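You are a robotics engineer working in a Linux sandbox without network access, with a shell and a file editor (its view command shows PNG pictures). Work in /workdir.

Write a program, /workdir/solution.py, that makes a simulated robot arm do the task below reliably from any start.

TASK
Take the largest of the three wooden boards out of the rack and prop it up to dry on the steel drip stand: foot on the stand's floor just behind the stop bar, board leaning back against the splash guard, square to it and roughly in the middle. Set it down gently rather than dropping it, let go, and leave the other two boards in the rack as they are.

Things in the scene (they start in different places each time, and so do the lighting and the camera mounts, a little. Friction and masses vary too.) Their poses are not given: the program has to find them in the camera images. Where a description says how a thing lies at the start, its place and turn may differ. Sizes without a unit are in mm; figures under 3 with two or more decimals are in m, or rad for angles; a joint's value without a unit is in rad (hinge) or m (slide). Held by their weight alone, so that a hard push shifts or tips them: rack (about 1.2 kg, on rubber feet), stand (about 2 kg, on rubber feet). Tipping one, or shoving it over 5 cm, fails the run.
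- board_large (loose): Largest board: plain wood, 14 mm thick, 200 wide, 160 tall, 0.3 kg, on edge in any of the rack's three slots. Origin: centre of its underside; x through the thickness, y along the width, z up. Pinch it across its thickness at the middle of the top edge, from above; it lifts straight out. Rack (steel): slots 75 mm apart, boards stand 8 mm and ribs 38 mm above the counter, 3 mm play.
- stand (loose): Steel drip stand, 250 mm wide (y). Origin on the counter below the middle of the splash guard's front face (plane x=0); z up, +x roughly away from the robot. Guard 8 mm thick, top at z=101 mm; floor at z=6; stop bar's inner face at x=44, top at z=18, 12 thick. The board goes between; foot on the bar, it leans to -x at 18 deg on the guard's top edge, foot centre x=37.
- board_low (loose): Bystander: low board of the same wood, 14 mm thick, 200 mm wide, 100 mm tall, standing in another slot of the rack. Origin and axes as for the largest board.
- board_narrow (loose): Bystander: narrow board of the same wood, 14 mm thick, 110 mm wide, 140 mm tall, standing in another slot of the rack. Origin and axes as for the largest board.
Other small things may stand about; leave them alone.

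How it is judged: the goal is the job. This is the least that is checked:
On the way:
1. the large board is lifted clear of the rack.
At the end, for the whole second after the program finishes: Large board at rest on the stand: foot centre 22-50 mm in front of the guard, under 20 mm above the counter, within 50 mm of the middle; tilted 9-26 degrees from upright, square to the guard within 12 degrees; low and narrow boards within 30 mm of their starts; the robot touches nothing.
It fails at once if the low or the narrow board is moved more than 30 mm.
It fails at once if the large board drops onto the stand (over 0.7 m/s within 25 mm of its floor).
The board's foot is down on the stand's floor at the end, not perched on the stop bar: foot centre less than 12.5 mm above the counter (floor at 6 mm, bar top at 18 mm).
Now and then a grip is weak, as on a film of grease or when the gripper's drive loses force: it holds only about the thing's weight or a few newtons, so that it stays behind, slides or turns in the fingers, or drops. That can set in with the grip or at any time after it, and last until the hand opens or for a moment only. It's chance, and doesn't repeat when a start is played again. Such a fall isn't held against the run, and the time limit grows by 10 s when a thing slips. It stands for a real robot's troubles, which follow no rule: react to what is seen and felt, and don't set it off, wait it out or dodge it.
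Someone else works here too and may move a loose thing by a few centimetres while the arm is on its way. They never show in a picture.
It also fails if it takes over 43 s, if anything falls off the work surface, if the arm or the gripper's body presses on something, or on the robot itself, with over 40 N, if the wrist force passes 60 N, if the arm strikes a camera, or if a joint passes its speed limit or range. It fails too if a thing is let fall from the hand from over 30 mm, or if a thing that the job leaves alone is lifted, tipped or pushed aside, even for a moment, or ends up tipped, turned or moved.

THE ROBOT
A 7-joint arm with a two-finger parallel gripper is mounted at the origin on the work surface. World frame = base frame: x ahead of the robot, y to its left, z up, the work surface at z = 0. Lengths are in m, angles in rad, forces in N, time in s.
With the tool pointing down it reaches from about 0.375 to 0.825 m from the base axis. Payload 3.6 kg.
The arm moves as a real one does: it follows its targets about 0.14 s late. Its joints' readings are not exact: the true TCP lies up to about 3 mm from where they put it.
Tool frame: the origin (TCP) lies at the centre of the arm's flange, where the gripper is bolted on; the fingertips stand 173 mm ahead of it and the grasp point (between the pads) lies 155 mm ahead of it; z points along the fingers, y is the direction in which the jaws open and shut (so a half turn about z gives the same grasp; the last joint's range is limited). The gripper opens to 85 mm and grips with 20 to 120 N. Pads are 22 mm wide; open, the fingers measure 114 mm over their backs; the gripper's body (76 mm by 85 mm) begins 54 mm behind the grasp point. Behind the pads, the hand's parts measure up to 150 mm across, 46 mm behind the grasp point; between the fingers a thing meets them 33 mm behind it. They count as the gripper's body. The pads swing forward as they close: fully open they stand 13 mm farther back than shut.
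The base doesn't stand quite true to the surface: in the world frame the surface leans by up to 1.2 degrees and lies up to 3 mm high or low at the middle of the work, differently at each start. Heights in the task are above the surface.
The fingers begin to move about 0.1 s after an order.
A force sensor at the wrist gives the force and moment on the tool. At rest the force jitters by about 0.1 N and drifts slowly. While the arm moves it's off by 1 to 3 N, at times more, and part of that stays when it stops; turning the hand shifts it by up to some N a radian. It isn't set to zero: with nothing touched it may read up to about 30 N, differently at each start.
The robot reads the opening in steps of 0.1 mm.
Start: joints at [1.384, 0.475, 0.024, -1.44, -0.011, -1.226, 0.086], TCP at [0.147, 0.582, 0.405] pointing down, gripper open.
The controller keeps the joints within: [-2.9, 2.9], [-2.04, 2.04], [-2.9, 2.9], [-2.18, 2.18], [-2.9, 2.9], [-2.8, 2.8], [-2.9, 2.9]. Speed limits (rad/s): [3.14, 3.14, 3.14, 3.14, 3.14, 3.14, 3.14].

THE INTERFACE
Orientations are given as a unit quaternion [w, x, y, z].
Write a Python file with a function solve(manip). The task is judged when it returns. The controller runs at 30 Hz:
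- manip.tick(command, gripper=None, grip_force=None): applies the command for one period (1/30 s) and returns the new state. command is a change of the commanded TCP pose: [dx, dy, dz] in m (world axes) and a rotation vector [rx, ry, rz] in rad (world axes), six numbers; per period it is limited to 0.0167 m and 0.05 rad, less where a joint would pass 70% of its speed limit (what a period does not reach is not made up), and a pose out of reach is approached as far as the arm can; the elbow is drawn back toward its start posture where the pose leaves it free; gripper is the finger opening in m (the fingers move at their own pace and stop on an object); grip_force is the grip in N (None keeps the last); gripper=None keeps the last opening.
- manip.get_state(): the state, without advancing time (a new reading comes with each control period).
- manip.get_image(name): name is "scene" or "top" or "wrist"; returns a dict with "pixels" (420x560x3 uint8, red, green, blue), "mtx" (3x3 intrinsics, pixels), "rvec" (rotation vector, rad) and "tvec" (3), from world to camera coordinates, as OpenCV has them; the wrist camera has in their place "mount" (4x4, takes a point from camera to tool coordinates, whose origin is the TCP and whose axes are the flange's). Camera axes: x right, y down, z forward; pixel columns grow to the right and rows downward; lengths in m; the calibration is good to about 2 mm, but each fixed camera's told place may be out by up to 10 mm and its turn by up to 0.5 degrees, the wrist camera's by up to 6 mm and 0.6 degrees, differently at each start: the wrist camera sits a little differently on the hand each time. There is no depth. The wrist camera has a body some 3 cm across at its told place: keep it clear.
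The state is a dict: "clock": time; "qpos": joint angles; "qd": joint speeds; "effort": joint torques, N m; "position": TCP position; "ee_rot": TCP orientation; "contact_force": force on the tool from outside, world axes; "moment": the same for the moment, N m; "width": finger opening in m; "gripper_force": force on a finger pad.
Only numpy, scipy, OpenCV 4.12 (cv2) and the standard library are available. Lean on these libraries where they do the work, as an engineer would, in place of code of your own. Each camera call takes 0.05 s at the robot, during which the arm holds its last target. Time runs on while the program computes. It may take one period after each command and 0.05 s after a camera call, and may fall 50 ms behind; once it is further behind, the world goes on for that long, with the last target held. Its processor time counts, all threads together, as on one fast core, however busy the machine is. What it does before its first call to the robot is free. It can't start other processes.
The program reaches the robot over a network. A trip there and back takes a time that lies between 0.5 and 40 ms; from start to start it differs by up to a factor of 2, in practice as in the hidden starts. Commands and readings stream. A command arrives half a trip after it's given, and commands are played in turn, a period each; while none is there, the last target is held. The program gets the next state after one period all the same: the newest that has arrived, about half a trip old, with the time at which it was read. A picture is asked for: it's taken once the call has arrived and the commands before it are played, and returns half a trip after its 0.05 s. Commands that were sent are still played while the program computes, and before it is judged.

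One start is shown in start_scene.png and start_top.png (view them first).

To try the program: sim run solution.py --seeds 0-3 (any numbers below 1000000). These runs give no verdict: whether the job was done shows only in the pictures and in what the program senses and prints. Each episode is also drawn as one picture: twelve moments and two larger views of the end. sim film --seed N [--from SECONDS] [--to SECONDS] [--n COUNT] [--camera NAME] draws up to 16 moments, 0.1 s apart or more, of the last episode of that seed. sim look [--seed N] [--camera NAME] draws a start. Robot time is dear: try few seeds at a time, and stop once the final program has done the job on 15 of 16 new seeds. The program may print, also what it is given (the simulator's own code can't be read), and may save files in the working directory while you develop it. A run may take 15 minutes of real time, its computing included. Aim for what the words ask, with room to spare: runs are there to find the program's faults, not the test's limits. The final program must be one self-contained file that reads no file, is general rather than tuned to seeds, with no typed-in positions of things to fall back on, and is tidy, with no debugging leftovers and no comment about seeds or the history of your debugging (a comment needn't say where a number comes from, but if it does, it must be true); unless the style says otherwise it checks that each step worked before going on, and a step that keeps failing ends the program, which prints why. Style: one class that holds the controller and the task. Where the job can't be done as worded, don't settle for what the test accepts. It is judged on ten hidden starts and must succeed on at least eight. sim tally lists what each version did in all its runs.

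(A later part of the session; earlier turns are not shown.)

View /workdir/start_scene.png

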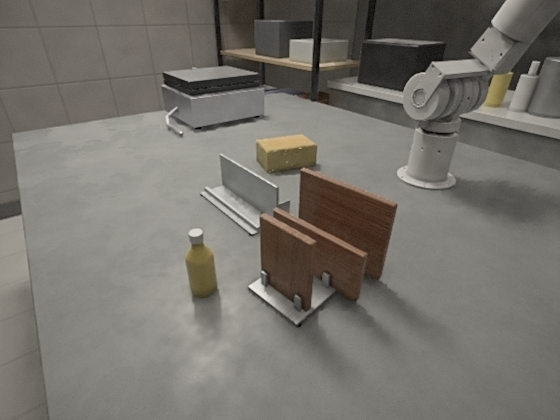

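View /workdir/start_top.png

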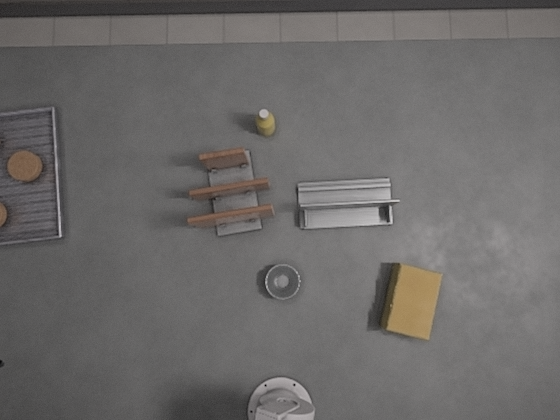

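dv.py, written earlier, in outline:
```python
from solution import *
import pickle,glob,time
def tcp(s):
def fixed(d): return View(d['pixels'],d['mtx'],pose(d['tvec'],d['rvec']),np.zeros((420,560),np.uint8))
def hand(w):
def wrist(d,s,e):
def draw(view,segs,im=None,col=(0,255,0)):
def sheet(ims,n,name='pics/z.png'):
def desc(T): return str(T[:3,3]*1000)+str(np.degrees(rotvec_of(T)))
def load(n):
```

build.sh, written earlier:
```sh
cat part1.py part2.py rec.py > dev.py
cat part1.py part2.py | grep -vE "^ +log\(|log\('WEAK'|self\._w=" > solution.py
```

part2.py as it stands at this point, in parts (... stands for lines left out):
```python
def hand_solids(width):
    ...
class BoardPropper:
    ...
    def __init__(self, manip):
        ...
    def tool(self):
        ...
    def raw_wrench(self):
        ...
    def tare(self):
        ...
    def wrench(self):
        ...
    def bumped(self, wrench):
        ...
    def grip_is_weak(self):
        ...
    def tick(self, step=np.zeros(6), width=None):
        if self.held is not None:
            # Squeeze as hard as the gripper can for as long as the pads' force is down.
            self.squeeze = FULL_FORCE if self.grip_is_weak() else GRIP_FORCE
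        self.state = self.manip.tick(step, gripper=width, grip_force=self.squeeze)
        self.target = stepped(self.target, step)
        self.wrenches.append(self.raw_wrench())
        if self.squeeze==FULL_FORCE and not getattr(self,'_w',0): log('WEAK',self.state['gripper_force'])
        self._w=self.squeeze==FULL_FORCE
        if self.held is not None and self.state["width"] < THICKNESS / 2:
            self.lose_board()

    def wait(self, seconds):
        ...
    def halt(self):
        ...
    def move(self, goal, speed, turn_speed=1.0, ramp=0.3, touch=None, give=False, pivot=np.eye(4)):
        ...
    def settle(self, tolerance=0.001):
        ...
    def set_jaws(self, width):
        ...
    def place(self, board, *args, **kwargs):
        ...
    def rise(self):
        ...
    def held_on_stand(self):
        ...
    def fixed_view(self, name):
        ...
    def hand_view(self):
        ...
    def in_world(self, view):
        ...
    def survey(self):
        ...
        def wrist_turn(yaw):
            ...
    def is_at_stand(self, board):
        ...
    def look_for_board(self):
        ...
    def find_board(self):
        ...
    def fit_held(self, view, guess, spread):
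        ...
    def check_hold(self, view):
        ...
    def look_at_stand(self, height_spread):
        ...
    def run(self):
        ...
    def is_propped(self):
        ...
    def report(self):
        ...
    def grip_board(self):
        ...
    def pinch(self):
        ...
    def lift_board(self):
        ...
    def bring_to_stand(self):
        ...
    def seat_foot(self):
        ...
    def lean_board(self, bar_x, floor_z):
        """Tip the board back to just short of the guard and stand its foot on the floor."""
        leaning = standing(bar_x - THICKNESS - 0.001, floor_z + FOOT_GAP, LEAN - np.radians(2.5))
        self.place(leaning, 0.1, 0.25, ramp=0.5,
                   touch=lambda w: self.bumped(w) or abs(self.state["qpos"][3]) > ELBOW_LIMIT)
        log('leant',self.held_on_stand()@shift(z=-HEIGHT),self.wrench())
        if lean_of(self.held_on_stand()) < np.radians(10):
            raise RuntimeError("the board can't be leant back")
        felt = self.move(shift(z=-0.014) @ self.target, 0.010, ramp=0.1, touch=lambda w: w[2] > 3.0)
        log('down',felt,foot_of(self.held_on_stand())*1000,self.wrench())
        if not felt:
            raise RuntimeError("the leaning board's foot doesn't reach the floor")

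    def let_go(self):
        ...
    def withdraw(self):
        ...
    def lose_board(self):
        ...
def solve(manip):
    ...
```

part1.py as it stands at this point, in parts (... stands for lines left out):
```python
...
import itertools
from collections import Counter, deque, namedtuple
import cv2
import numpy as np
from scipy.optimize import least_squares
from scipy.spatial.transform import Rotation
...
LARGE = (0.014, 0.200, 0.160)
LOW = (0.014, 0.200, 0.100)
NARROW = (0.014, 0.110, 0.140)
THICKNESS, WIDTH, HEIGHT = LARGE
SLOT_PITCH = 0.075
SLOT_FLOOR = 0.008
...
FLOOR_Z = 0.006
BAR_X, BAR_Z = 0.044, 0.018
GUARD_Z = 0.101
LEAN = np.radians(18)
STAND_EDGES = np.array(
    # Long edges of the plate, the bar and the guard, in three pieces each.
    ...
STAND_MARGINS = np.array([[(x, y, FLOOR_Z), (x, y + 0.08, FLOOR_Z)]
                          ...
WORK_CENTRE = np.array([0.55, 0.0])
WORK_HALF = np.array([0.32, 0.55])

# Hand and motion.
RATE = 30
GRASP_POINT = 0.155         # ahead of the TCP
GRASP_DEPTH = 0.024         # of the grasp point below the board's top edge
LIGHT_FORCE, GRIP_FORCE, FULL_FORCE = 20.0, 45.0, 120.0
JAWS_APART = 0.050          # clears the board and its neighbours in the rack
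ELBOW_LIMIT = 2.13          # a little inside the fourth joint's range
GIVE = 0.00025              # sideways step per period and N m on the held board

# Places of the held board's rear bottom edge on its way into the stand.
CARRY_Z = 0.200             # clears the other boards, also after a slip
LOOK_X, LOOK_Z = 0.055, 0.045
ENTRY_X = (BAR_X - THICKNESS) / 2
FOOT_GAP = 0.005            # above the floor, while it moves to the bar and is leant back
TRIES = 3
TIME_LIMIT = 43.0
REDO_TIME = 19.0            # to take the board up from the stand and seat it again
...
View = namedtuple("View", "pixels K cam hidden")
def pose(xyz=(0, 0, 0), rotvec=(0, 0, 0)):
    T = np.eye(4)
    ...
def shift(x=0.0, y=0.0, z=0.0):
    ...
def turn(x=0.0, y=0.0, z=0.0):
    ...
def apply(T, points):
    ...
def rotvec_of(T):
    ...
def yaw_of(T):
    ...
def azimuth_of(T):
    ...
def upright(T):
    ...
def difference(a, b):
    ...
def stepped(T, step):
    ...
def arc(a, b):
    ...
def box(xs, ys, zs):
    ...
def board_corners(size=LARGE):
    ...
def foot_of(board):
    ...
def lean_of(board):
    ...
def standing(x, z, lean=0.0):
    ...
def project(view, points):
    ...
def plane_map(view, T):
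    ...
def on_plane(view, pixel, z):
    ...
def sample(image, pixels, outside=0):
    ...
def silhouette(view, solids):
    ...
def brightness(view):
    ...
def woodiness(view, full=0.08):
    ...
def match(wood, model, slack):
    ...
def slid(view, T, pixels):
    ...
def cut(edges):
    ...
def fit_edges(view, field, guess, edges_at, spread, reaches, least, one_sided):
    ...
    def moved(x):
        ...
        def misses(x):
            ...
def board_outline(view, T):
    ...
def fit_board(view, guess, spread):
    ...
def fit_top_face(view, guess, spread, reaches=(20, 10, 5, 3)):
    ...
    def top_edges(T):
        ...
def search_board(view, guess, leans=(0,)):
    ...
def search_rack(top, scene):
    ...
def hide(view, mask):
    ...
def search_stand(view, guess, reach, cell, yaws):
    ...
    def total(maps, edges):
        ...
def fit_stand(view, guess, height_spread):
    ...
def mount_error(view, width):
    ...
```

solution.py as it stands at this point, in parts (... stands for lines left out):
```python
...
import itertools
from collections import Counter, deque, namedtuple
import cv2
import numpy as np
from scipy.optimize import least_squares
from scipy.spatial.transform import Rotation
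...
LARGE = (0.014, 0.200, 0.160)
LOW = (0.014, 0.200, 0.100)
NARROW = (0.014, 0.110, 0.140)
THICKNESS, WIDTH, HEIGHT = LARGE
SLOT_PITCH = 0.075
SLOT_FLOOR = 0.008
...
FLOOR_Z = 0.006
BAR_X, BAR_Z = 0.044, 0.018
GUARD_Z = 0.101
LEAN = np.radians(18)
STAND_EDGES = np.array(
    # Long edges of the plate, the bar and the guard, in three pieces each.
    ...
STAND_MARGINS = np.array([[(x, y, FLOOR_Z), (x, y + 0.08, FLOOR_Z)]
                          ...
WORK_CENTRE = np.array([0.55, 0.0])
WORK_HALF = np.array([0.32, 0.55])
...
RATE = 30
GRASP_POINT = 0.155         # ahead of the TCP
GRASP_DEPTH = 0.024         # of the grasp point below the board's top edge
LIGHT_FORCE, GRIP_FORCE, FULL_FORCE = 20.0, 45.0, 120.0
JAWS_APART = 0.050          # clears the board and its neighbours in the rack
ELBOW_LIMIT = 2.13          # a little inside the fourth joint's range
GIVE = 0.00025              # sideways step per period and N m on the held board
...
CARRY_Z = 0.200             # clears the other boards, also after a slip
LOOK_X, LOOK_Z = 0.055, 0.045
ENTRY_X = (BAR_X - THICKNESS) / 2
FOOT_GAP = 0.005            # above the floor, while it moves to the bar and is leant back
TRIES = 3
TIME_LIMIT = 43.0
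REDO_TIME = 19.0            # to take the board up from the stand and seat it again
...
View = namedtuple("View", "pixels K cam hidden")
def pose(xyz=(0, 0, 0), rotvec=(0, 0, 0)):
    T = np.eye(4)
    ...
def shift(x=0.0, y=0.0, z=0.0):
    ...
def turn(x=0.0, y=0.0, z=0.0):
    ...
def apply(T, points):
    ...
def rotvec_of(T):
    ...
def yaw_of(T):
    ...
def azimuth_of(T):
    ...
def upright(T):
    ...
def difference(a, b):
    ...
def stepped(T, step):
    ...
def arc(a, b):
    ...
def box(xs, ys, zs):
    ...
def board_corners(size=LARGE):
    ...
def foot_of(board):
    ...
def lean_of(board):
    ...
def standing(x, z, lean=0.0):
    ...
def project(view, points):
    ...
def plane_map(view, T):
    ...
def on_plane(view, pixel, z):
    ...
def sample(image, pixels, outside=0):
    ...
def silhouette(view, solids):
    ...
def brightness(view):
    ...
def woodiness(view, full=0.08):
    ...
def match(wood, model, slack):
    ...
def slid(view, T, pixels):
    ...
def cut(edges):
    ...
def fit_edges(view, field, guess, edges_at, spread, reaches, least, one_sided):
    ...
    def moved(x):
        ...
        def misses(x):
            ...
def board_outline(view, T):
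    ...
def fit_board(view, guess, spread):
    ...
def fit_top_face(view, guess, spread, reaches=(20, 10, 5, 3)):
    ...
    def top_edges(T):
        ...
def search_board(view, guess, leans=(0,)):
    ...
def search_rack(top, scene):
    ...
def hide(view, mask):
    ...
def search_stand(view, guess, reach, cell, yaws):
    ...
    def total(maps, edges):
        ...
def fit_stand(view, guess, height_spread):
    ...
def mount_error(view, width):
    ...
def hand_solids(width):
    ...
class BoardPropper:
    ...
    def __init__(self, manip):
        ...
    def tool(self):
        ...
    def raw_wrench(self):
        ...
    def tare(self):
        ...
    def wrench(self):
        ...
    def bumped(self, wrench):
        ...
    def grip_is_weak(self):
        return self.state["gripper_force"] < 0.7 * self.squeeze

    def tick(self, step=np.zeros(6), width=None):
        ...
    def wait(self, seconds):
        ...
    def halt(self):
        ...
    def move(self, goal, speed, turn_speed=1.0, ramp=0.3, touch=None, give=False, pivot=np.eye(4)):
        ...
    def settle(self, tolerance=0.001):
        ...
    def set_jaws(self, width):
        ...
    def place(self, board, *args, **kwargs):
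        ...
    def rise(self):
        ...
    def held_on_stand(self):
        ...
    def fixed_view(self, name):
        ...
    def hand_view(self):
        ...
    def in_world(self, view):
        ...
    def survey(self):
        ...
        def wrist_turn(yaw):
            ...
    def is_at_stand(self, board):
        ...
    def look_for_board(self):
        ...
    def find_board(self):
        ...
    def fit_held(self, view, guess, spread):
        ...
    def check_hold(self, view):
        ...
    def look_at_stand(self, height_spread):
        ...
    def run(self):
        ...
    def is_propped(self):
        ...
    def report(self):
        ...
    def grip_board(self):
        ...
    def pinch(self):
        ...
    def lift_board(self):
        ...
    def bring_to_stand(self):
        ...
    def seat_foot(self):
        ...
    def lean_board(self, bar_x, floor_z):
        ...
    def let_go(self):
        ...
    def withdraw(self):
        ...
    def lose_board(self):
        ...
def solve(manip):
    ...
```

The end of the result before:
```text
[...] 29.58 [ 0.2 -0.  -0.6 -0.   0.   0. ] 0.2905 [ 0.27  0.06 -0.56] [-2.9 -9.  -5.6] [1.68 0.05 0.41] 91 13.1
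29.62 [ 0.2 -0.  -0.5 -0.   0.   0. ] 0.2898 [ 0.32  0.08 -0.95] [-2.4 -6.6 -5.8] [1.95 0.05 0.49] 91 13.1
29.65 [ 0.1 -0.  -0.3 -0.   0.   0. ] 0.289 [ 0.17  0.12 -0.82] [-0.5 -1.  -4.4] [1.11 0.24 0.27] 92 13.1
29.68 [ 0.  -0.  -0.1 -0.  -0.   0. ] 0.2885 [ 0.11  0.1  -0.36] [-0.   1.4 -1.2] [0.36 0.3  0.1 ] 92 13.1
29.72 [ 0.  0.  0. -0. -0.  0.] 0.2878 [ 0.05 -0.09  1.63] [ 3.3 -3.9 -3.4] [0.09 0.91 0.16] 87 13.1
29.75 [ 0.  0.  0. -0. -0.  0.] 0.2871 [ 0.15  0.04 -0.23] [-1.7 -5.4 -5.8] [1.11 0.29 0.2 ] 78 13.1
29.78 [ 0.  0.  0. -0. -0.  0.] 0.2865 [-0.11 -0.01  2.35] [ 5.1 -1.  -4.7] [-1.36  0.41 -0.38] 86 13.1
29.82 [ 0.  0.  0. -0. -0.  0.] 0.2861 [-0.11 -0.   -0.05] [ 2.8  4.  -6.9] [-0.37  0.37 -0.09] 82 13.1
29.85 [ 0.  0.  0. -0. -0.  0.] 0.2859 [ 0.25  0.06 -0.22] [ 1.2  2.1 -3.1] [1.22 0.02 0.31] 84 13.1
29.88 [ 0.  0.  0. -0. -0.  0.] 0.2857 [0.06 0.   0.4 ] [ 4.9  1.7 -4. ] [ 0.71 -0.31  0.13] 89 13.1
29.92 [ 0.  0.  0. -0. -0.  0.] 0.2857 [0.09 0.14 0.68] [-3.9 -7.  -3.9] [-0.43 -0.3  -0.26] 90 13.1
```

```bash
cd /workdir; cat > t11.py <<'E'
from dv import *
import sys
for n in ('71672','edc4e','cc23f'):
    ev=pickle.load(open(f'rec/{n}.pkl','rb'));last=(None,-9);print(n)
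    for e in ev:
        if e[0]=='log' and e[2][0] in('WEAK','closed','floor','leant'): print('   ',round(e[1],2),e[2][0])
        if e[0]=='log' and e[2][0]=='held': print('    held',round(e[1],2),desc(e[2][1]))
        if e[0]=='st':
            s=e[1];k=e[3]['grip_force']
            if s['clock']<24.5+12*(n!='71672') and (k!=last[0] or abs(s['gripper_force']-last[1])>6): print(round(s['clock'],2),k,round(s['gripper_force']),round(s['width']*1e3,2));last=(k,s['gripper_force'])
E
python3 t11.py
```

```text
71672
0.1 20.0 0 85.45
6.38 20.0 26 13.77
6.51 45.0 26 13.77
6.54 45.0 47 13.5
    6.84 closed
6.96 45.0 35 13.63
7.03 120.0 28 13.63
    7.03 WEAK
7.42 120.0 117 12.69
7.46 45.0 117 12.69
    held 7.95 [ 0.   0.5 -2.9][0.2 0.  0. ]
    held 11.93 [ 0.   0.5 -4. ][ 1. -0.  0.]
    held 14.21 [-0.   0.7 -4.5][0.8 0.  0. ]
    held 17.32 [ 0.   0.6 -3.9][0.7 0.  0. ]
    17.32 floor
    21.42 leant
21.45 20.0 116 12.69
23.35 20.0 135 12.82
23.38 20.0 115 12.96
23.45 20.0 105 13.1
23.48 20.0 87 13.1
23.55 20.0 96 13.1
23.58 20.0 87 13.1
23.68 20.0 95 13.1
23.78 20.0 84 13.1
edc4e
0.1 20.0 0 85.45
7.01 20.0 25 13.77
7.14 45.0 47 13.5
    7.47 closed
    held 8.57 [-0.   0.2  0.2][-0.3 -0.  -0. ]
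    held 12.45 [-0.   0.2 -0.9][ 0.1  0.  -0. ]
    held 14.73 [-0.   0.2 -0.5][-0.2 -0.  -0. ]
    held 17.93 [-0.  -0.  -0.4][ 0.3  0.  -0. ]
    17.93 floor
    22.13 leant
22.17 20.0 45 13.5
27.8 45.0 45 13.5
33.43 80.0 81 13.1
cc23f
0.1 20.0 0 85.45
8.53 20.0 24 13.77
8.66 45.0 48 13.5
    8.99 closed
    held 10.09 [ 0.  -0.1 -0. ][0.2 0.  0. ]
    held 14.23 [ 0.   0.  -1.2][0.5 0.  0. ]
    held 16.69 [ 0.  -0.1 -0.6][ 0.2 -0.  -0. ]
    held 19.92 [ 0.  -0.1 -0.6][ 0.4  0.  -0. ]
    19.92 floor
    24.02 leant
24.05 20.0 47 13.5
29.68 45.0 47 13.5
35.32 80.0 80 13.1
```

```bash
cd /workdir; python3 - <<'E'
s=open('part2.py').read()
s=s.replace('''        if self.held is not None:
            # Squeeze as hard as the gripper can for as long as the pads' force is down.
            self.squeeze = FULL_FORCE if self.grip_is_weak() else GRIP_FORCE
''','')
s=s.replace('''        if self.squeeze==FULL_FORCE and not getattr(self,'_w',0): log('WEAK',self.state['gripper_force'])
        self._w=self.squeeze==FULL_FORCE
''','''        if self.held is not None and self.grip_is_weak() and not getattr(self,'_w',0): log('WEAK',self.state['gripper_force'])
        self._w=self.grip_is_weak()
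''')
open('part2.py','w').write(s)
s=open('part1.py').read()
s=s.replace("LIGHT_FORCE, GRIP_FORCE, FULL_FORCE = 20.0, 45.0, 120.0\n","LIGHT_FORCE = 20.0\nGRIP_FORCE = 45.0           # a much harder grip makes the board chatter when it touches things\n")
open('part1.py','w').write(s)
E
sh build.sh
python3 - <<'E'
s=open('dev.py').read().replace("GRIP_FORCE = 45.0 ","GRIP_FORCE = 32.0 ")
s=s.replace("""        felt = self.move(shift(z=-0.014) @ self.target, 0.010""","""        base=self.target
        for self.squeeze in (32.0,45.0,60.0):
          self.wait(0.3)
          for dx in (0.0,0.003,-0.005):
            n=len(_L['ev'])
            top=shift(*(dx*self.stand[:3,0]))@base
            self.move(shift(z=-0.009)@top,0.02,ramp=0.1);self.wait(0.25);self.move(base,0.03,ramp=0.1)
            S=[e[1] for e in _L['ev'][n:] if e[0]=='st'];qd=np.array([x['qd'] for x in S]);F=np.array([x['contact_force'] for x in S])-self.zero[:3]
            log('EXP',self.state['gripper_force'],dx,'j7 %.2f'%np.abs(qd[:,6]).max(),'dF %.1f'%np.abs(np.diff(F,2,axis=0)).max(),'F',np.abs(F).max(0))
        raise SystemExit
        felt = self.move(shift(z=-0.014) @ self.target, 0.010""")
open('f_exp.py','w').write(s)
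E
sim run f_exp.py --seeds 4,6,3 | grep -E "^seed.*s[,)]|peaks|EXP|WEAK|weak|Trying"
```

```text
seed 4: stopped at 38.40 s: the program stopped with an error, or used up its computing time (38.4 s, 0.45 s of it while the program computed)
  peaks (forces smoothed over 0.04 s; joint_speed as a share of its limit): {'wrist_N': 46.71, 'joint_speed': 0.29}
    23.5 EXP 31.63 0 j7 0.05 dF 10.7 F [ 7.57  3.09 30.05]
    25.3 EXP 31.57 0.003 j7 0.07 dF 5.7 F [12.02  8.5  38.34]
    27.1 EXP 31.69 -0.005 j7 0.03 dF 2.2 F [9.57 2.13 4.99]
    29.1 EXP 45.88 0 j7 0.05 dF 12.2 F [13.26  5.73 33.19]
    30.9 EXP 45.91 0.003 j7 0.06 dF 12.3 F [19.17  9.38 44.98]
    32.8 EXP 45.86 -0.005 j7 0.04 dF 6.7 F [ 3.65  1.59 21.35]
    34.8 EXP 59.35 0 j7 0.05 dF 12.8 F [11.38  3.93 28.52]
    36.5 EXP 59.47 0.003 j7 0.12 dF 12.6 F [18.37  6.17 41.03]
    38.4 EXP 59.44 -0.005 j7 0.04 dF 7.7 F [ 3.62  1.63 21.09]
seed 6: stopped at 39.88 s: the program stopped with an error, or used up its computing time (39.88 s, 0.53 s of it while the program computed)
  peaks (forces smoothed over 0.04 s; joint_speed as a share of its limit): {'wrist_N': 30.75, 'joint_speed': 0.4}
    The grip is weak; gripping again.
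    25.0 EXP 31.57 0 j7 0.05 dF 3.4 F [ 4.48  1.59 19.69]
    26.8 EXP 31.59 0.003 j7 0.05 dF 3.3 F [ 8.54  7.21 26.02]
    28.6 EXP 31.78 -0.005 j7 0.03 dF 1.7 F [9.52 1.81 4.99]
    30.6 EXP 46.58 0 j7 0.05 dF 6.5 F [ 8.12  3.42 22.25]
    32.4 EXP 46.58 0.003 j7 0.03 dF 6.1 F [13.29  7.67 29.59]
    34.2 EXP 46.6 -0.005 j7 0.04 dF 2.1 F [ 8.27  2.11 12.79]
    36.3 EXP 60.09 0 j7 0.04 dF 5.8 F [ 7.03  3.77 21.31]
    38.0 EXP 60.11 0.003 j7 0.05 dF 8.2 F [13.79  7.9  30.27]
    39.9 EXP 60.1 -0.005 j7 0.05 dF 2.1 F [ 8.02  1.88 12.26]
seed 3: stopped at 38.90 s: the program stopped with an error, or used up its computing time (38.9 s, 0.62 s of it while the program computed)
  peaks (forces smoothed over 0.04 s; joint_speed as a share of its limit): {'wrist_N': 32.12, 'joint_speed': 0.41}; upsets: ['stand was moved 25 mm at 1.7 s']
    24.0 EXP 32.84 0 j7 0.16 dF 9.5 F [ 7.29  3.48 31.57]
    25.8 EXP 32.81 0.003 j7 0.11 dF 11.7 F [10.58  5.23 33.45]
    27.6 EXP 32.84 -0.005 j7 0.16 dF 5.6 F [ 4.4   1.97 24.14]
    29.7 EXP 46.26 0 j7 0.06 dF 10.7 F [ 5.57  2.29 25.27]
    31.4 EXP 46.26 0.003 j7 0.07 dF 11.9 F [10.73  5.76 33.43]
    33.3 EXP 46.26 -0.005 j7 0.11 dF 5.5 F [ 4.63  2.03 23.68]
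    35.3 EXP 60.24 0 j7 0.23 dF 11.3 F [ 5.9   2.75 26.91]
    37.1 EXP 60.24 0.003 j7 0.19 dF 11.6 F [11.45  6.02 33.33]
    38.9 EXP 60.25 -0.005 j7 0.20 dF 8.2 F [ 4.85  2.37 24.56]
```

```bash
cd /workdir; sed -i 's/< 0.7 \* self.squeeze/< 0.8 * self.squeeze/' part2.py; sh build.sh; grep -n "log(\|_w\b\|FULL" solution.py; sim run solution.py --seeds 200-207 | tee f1.txt | grep -v drawn; sim run solution.py --seeds 208-215 | tee f2.txt | grep -v drawn
```

```text
184:    return np.log(cv2.cvtColor(view.pixels, cv2.COLOR_RGB2GRAY).astype(np.float32) + 20)
seed 200: ran (26.53 s, 0.6 s of it while the program computed)
  peaks (forces smoothed over 0.04 s; joint_speed as a share of its limit): {'wrist_N': 8.68, 'joint_speed': 0.42}
  printed:
    Propped up: foot 37 mm from the guard, 1 mm off the middle, leaning 19 degrees.
seed 201: ran (26.88 s, 0.91 s of it while the program computed)
  peaks (forces smoothed over 0.04 s; joint_speed as a share of its limit): {'wrist_N': 9.53, 'joint_speed': 0.37}
  printed:
    Propped up: foot 38 mm from the guard, 1 mm off the middle, leaning 19 degrees.
seed 202: ran (27.37 s, 0.78 s of it while the program computed)
  peaks (forces smoothed over 0.04 s; joint_speed as a share of its limit): {'wrist_N': 8.98, 'joint_speed': 0.43}
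  printed:
    Propped up: foot 39 mm from the guard, 1 mm off the middle, leaning 18 degrees.
seed 203: ran (26.52 s, 0.68 s of it while the program computed)
  peaks (forces smoothed over 0.04 s; joint_speed as a share of its limit): {'wrist_N': 8.7, 'joint_speed': 0.32}; upsets: ['stand was moved 23 mm at 13.4 s']
  printed:
    Propped up: foot 38 mm from the guard, 1 mm off the middle, leaning 19 degrees.
seed 204: ran (26.47 s, 0.82 s of it while the program computed)
  peaks (forces smoothed over 0.04 s; joint_speed as a share of its limit): {'wrist_N': 12.44, 'joint_speed': 0.34}
  printed:
    Propped up: foot 38 mm from the guard, 0 mm off the middle, leaning 18 degrees.
seed 205: ran (28.8 s, 0.82 s of it while the program computed)
  peaks (forces smoothed over 0.04 s; joint_speed as a share of its limit): {'wrist_N': 13.98, 'joint_speed': 0.44}; upsets: ['stand was moved 21 mm at 15.2 s']
  printed:
    Propped up: foot 39 mm from the guard, 1 mm off the middle, leaning 19 degrees.
seed 206: ran (26.56 s, 0.76 s of it while the program computed)
  peaks (forces smoothed over 0.04 s; joint_speed as a share of its limit): {'wrist_N': 8.82, 'joint_speed': 0.32}; upsets: ['stand was moved 22 mm at 13.6 s']
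  printed:
    Propped up: foot 38 mm from the guard, 2 mm off the middle, leaning 18 degrees.
seed 207: ran (26.65 s, 0.82 s of it while the program computed)
  peaks (forces smoothed over 0.04 s; joint_speed as a share of its limit): {'wrist_N': 11.18, 'joint_speed': 0.43}; upsets: ['stand was moved 16 mm at 12.7 s']
  printed:
    Propped up: foot 40 mm from the guard, 2 mm off the middle, leaning 18 degrees.
8 run
seed 208: ran (26.99 s, 0.64 s of it while the program computed)
  peaks (forces smoothed over 0.04 s; joint_speed as a share of its limit): {'wrist_N': 9.33, 'joint_speed': 0.43}
  printed:
    Propped up: foot 40 mm from the guard, 2 mm off the middle, leaning 19 degrees.
seed 209: ran (28.62 s, 0.61 s of it while the program computed)
  peaks (forces smoothed over 0.04 s; joint_speed as a share of its limit): {'wrist_N': 8.18, 'joint_speed': 0.38}
  printed:
    Propped up: foot 39 mm from the guard, 1 mm off the middle, leaning 18 degrees.
seed 210: ran (27.87 s, 0.8 s of it while the program computed)
  peaks (forces smoothed over 0.04 s; joint_speed as a share of its limit): {'wrist_N': 10.93, 'joint_speed': 0.33}; upsets: ['stand was moved 23 mm at 14.4 s']
  printed:
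    Propped up: foot 39 mm from the guard, 0 mm off the middle, leaning 18 degrees.
seed 211: ran (26.54 s, 0.77 s of it while the program computed)
  peaks (forces smoothed over 0.04 s; joint_speed as a share of its limit): {'wrist_N': 8.0, 'joint_speed': 0.4}; upsets: ['stand was moved 22 mm at 13.5 s']
  printed:
    Propped up: foot 38 mm from the guard, 1 mm off the middle, leaning 17 degrees.
seed 212: ran (35.62 s, 0.86 s of it while the program computed)
  peaks (forces smoothed over 0.04 s; joint_speed as a share of its limit): {'wrist_N': 11.23, 'joint_speed': 0.32}
  printed:
    The board has slipped in the fingers: 5 mm, 1 degrees.
    Trying again: the board doesn't come along firmly with the hand
    Propped up: foot 39 mm from the guard, 6 mm off the middle, leaning 19 degrees.
seed 213: ran (27.02 s, 0.5 s of it while the program computed)
  peaks (forces smoothed over 0.04 s; joint_speed as a share of its limit): {'wrist_N': 8.21, 'joint_speed': 0.35}
  printed:
    Propped up: foot 39 mm from the guard, 1 mm off the middle, leaning 19 degrees.
seed 214: ran (28.19 s, 0.68 s of it while the program computed)
  peaks (forces smoothed over 0.04 s; joint_speed as a share of its limit): {'wrist_N': 7.35, 'joint_speed': 0.58}; upsets: ['stand was moved 24 mm at 13.8 s']
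  printed:
    Propped up: foot 39 mm from the guard, 2 mm off the middle, leaning 19 degrees.
seed 215: ran (26.89 s, 0.72 s of it while the program computed)
  peaks (forces smoothed over 0.04 s; joint_speed as a share of its limit): {'wrist_N': 9.49, 'joint_speed': 0.31}; upsets: ['stand was moved 25 mm at 13.3 s']
  printed:
    Propped up: foot 40 mm from the guard, 2 mm off the middle, leaning 18 degrees.
8 run
```

```bash
cd /workdir; python3 - <<'E'
import cv2,re,numpy as np
fs=re.findall(r'picture: (\S+)',open('f1.txt').read()+open('f2.txt').read())
for k in (0,1):
    out=[]
    for f in fs[8*k:8*k+8]:
        im=cv2.imread(f);out.append(np.hstack([im[:225,:300],im[450:675,900:1200],cv2.resize(im[675:,:600],(300,225),interpolation=cv2.INTER_AREA)]))
    cv2.imwrite(f'pics/end{k}.png',cv2.resize(np.vstack([np.hstack(out[i:i+2]) for i in range(0,8,2)]),None,fx=1.15,fy=1.15))
E
sim tally solution.py | tail -30
```

View /workdir/pics/end0.png

View /workdir/pics/end1.png

```bash
cd /workdir; sed -n 385,520p solution.py
```

```text
versions 1-2: 16 runs
version 3, dev.py: 3 runs, on seeds 1-3; peak wrist force 44 N, highest fall 0 mm, largest shift of a thing to be left alone 2 mm
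version 4, dev.py: 6 runs, on seeds 1-6; peak wrist force 37 N, highest fall 0 mm, largest shift of a thing to be left alone 1 mm
version 5, dev.py: 4 runs, on seeds 3-6; peak wrist force 11 N, highest fall 0 mm, largest shift of a thing to be left alone 0 mm
version 6, dev.py: 8 runs, on seeds 20-27; peak wrist force 12 N, highest fall 0 mm, largest shift of a thing to be left alone 0 mm
version 7, f_flip.py: 2 runs, on seeds 21,25; peak wrist force 15 N, highest fall 0 mm, largest shift of a thing to be left alone 0 mm
version 8, f_redo.py: 1 runs, on seeds 23; peak wrist force 12 N, highest fall 0 mm, largest shift of a thing to be left alone 0 mm
version 9, f_drop.py: 1 runs, on seeds 6; peak wrist force 10 N, highest fall 0 mm, largest shift of a thing to be left alone 0 mm
version 10, solution.py: 8 runs, on seeds 100-107; peak wrist force 12 N, highest fall 0 mm, largest shift of a thing to be left alone 0 mm
version 11, dev.py: 1 runs, on seeds 106; peak wrist force 10 N, highest fall 0 mm, largest shift of a thing to be left alone 0 mm
version 12, f_exp.py: 3 runs, on seeds 4-5,106; peak wrist force 28 N, highest fall 0 mm, largest shift of a thing to be left alone 0 mm
version 13, f_exp.py: 3 runs, on seeds 3-4,6; peak wrist force 47 N, highest fall 0 mm, largest shift of a thing to be left alone 0 mm
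version 14, solution.py as it stands: 16 runs, on seeds 200-215; peak wrist force 14 N, highest fall 0 mm, largest shift of a thing to be left alone 1 mm
```

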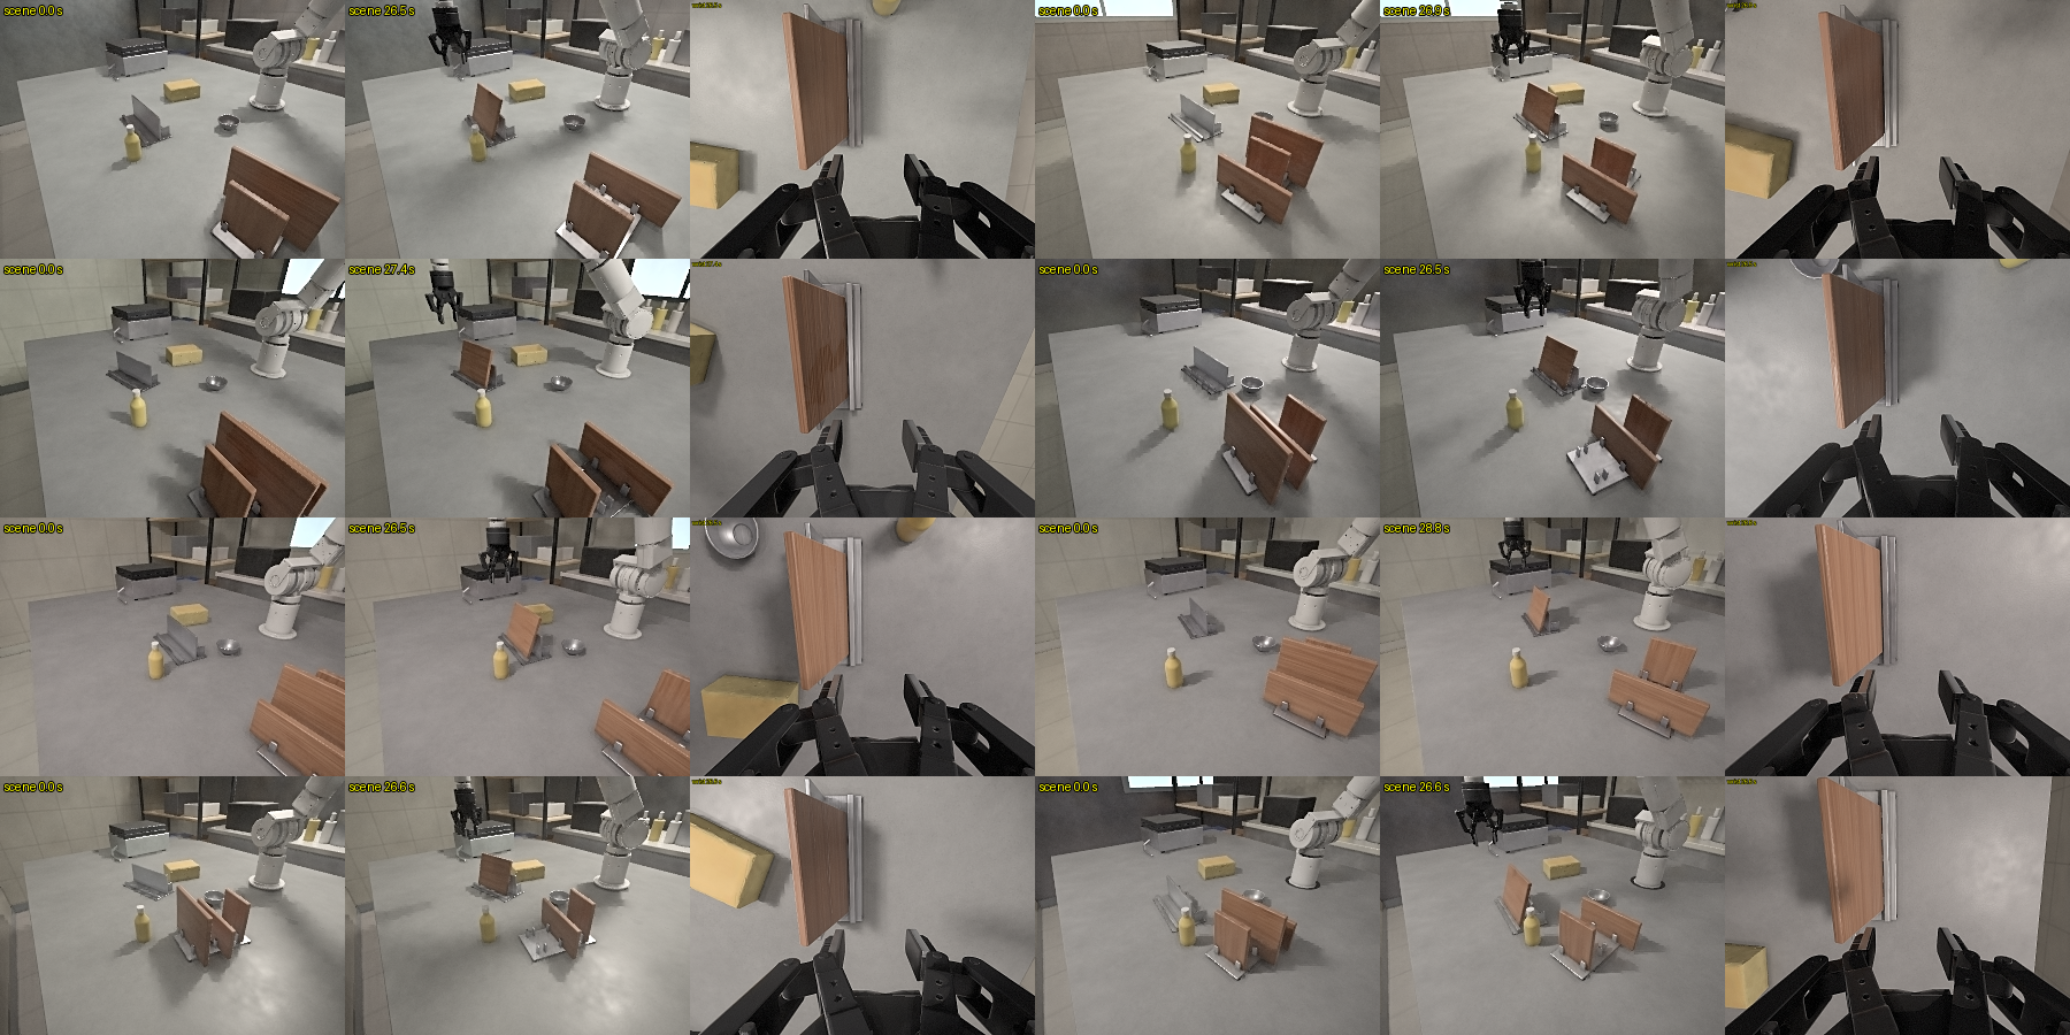

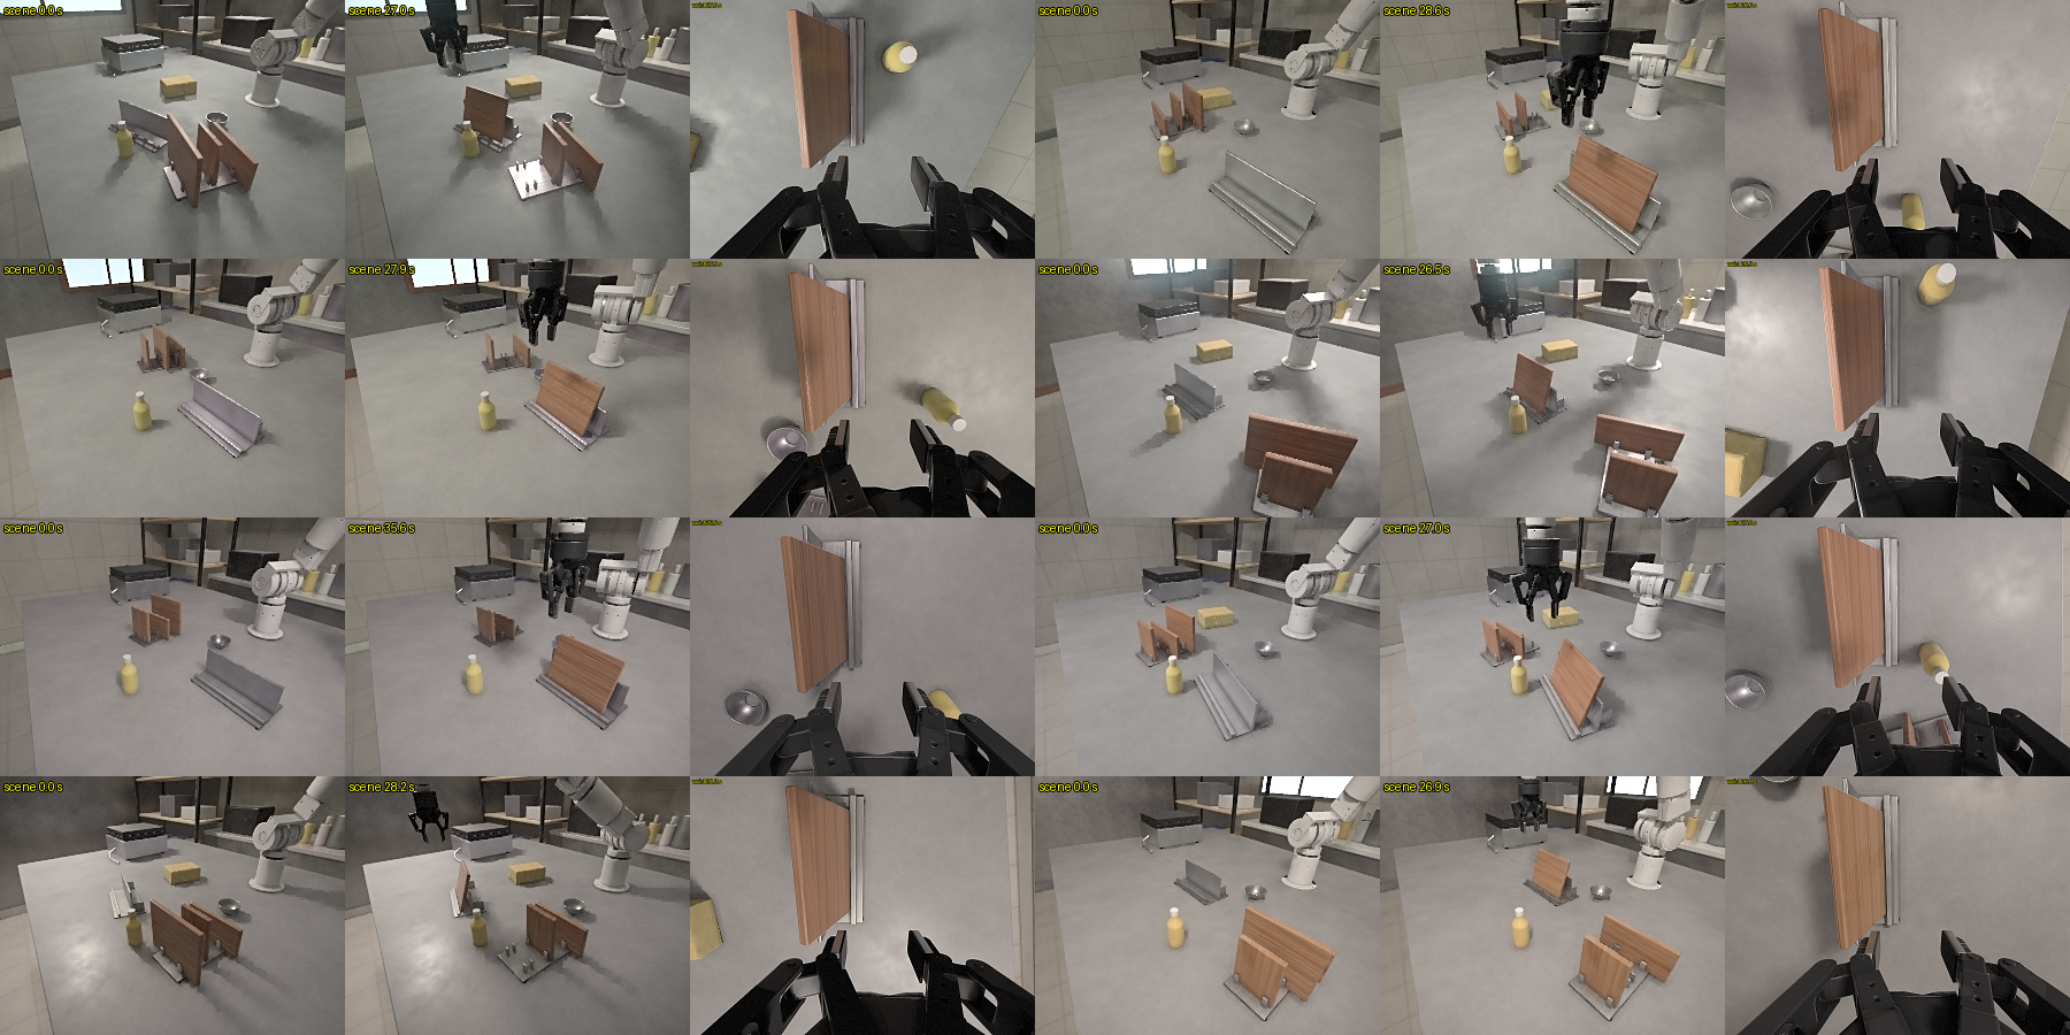

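```text
    rough, _ = search_stand(view, guess, (0.06, 0.06), 0.002, np.radians(np.arange(-12, 13)))
    return fit_edges(view, brightness(view), rough, lambda T: STAND_EDGES,
                     (0.005, 0.005, height_spread, 0.005, 0.005, 0.02), (4, 3, 2), 0.05, False)


def mount_error(view, width):
    """How far the open pads appear shifted in a wrist picture taken in the tool's frame."""
    points, outward = [], []
    for side in (-1, 1):
        y, y1, y2 = side * (width / 2 + np.array([0, 0.002, 0.006]))
        for a, b, out in (((-0.007, y, 0.159), (0.007, y, 0.159), (0, -side, 0)),
                          ((-0.011, y, 0.130), (-0.011, y, 0.154), (0, -side, 0)),
                          ((0.011, y1, 0.158), (0.011, y2, 0.158), (1, 0, 0))):
            points += list(np.linspace(a, b, 8))
            outward += [np.multiply(out, 0.0006)] * 8
    points, outward = np.array(points), np.array(outward)
    gray, best = cv2.GaussianBlur(brightness(view), (0, 0), 0.7), np.zeros(3)
    for reach in (0.008, 0.0015):
        shifts = best + box(*[np.linspace(-reach, reach, 17)] * 3)
        at = points + shifts[:, None]
        rise = sample(gray, project(view, at + outward)) - sample(gray, project(view, at - outward))
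        score = np.tanh(rise / 0.4).mean(1)
        best = shifts[np.argmax(score)]
    return best, score.max()


def hand_solids(width):
    """Boxes round the parts of the gripper that the wrist camera sees."""
    back = 0.013 * (width / 0.085) ** 2
    solids = [box((-0.02, 0.02), (-0.04, 0.04), (0.07, 0.09))]
    for side in (-1, 1):
        solids.append(box((-0.014, 0.014), side * (width / 2 + np.array([-0.002, 0.018])),
                          (0.11, 0.175 - back)))
        solids.append(box((-0.02, 0.02), side * np.array([max(width / 2 - 0.012, 0), 0.075]),
                          (0.07, 0.13 - back)))
    return solids


# -------------------------------------------------------------------- task

class BoardPropper:
    """Arm controller and task. A step that fails raises RuntimeError; `run` retries it."""

    def __init__(self, manip):
        self.manip = manip
        self.state = manip.get_state()
        self.target = self.tool()       # the commanded tool pose
        self.wrenches = deque([self.raw_wrench()], maxlen=6)
        self.zero = self.raw_wrench()
        self.squeeze = LIGHT_FORCE      # the commanded grip force
        self.mount_fix = np.eye(4)
        self.grasp = None               # tool pose in the board's frame, as planned
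        self.held = None                # board pose in the tool's frame, while it is held
        self.stand = None
        self.board = None               # where the board last stood
        self.deadline = TIME_LIMIT

    # ---- controller

    def tool(self):
        turned = Rotation.from_quat(np.roll(self.state["ee_rot"], -1))
        return pose(self.state["position"], turned.as_rotvec())

    def raw_wrench(self):
        return np.r_[self.state["contact_force"], self.state["moment"]]

    def tare(self):
        self.zero = np.mean(self.wrenches, axis=0)

    def wrench(self):
        return (self.wrenches[-1] + self.wrenches[-2]) / 2 - self.zero

    def bumped(self, wrench):
        return np.linalg.norm(wrench[:3]) > 9.0

    def grip_is_weak(self):
        return self.state["gripper_force"] < 0.8 * self.squeeze

    def tick(self, step=np.zeros(6), width=None):
        self.state = self.manip.tick(step, gripper=width, grip_force=self.squeeze)
        self.target = stepped(self.target, step)
        self.wrenches.append(self.raw_wrench())
        if self.held is not None and self.state["width"] < THICKNESS / 2:
            self.lose_board()

    def wait(self, seconds):
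        for _ in range(round(seconds * RATE)):
            self.tick()

    def halt(self):
        """Take back the part of the command that the arm hasn't followed yet."""
        step = difference(self.target, self.tool())
        n = int(max(np.linalg.norm(step[:3]) / 0.012, np.linalg.norm(step[3:]) / 0.04)) + 1
        for _ in range(n):
            self.tick(step / n)

    def move(self, goal, speed, turn_speed=1.0, ramp=0.3, touch=None, give=False, pivot=np.eye(4)):
        """Move the tool to `goal`. True if the test `touch` of the wrench stopped it.

        The tool turns about `pivot`, a frame fixed to it. With `give` it yields
        to a sideways load on the held board, which would otherwise rub and chatter.
        """
        swing, back = arc(self.target @ pivot, goal @ pivot), np.linalg.inv(pivot)
        marks = [swing(s) @ back for s in np.linspace(0, 1, 9)]
        steps = np.array([difference(a, b) for a, b in zip(marks, marks[1:])])
        cruise = max(np.linalg.norm(steps[:, :3], axis=1).sum() / speed,
                     np.linalg.norm(steps[:, 3:], axis=1).sum() / turn_speed)
        profile = np.convolve(np.ones(int(cruise * RATE) + 1),
                              np.hanning(int(ramp * RATE) + 3)[1:-1])
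        aside = 0.0
        for s in np.r_[np.cumsum(profile) / profile.sum(), np.ones(7)]:
            if give:
                aside -= GIVE * np.clip(self.wrench()[3:] @ self.target[:3, 0], -1, 1)
            self.tick(difference(self.target, swing(s) @ back @ shift(y=aside)))
            if touch and touch(self.wrench()):
                self.halt()
                return True
        return False

    def settle(self, tolerance=0.001):
        """Steer out what is left between the commanded and the measured pose."""
        goal = self.target
        for i in range(RATE):
            error = difference(self.tool(), goal)
            distance, angle = np.linalg.norm(error.reshape(2, 3), axis=1)
            if i > 1 and distance < tolerance and angle < 0.005:
                break
            self.tick(0.08 * error)
        self.target = goal

    def set_jaws(self, width):
        """Order an opening and wait until the fingers stand still."""
        self.squeeze = LIGHT_FORCE
        self.tick(width=width)
        self.wait(0.2)
        for _ in range(RATE):
```

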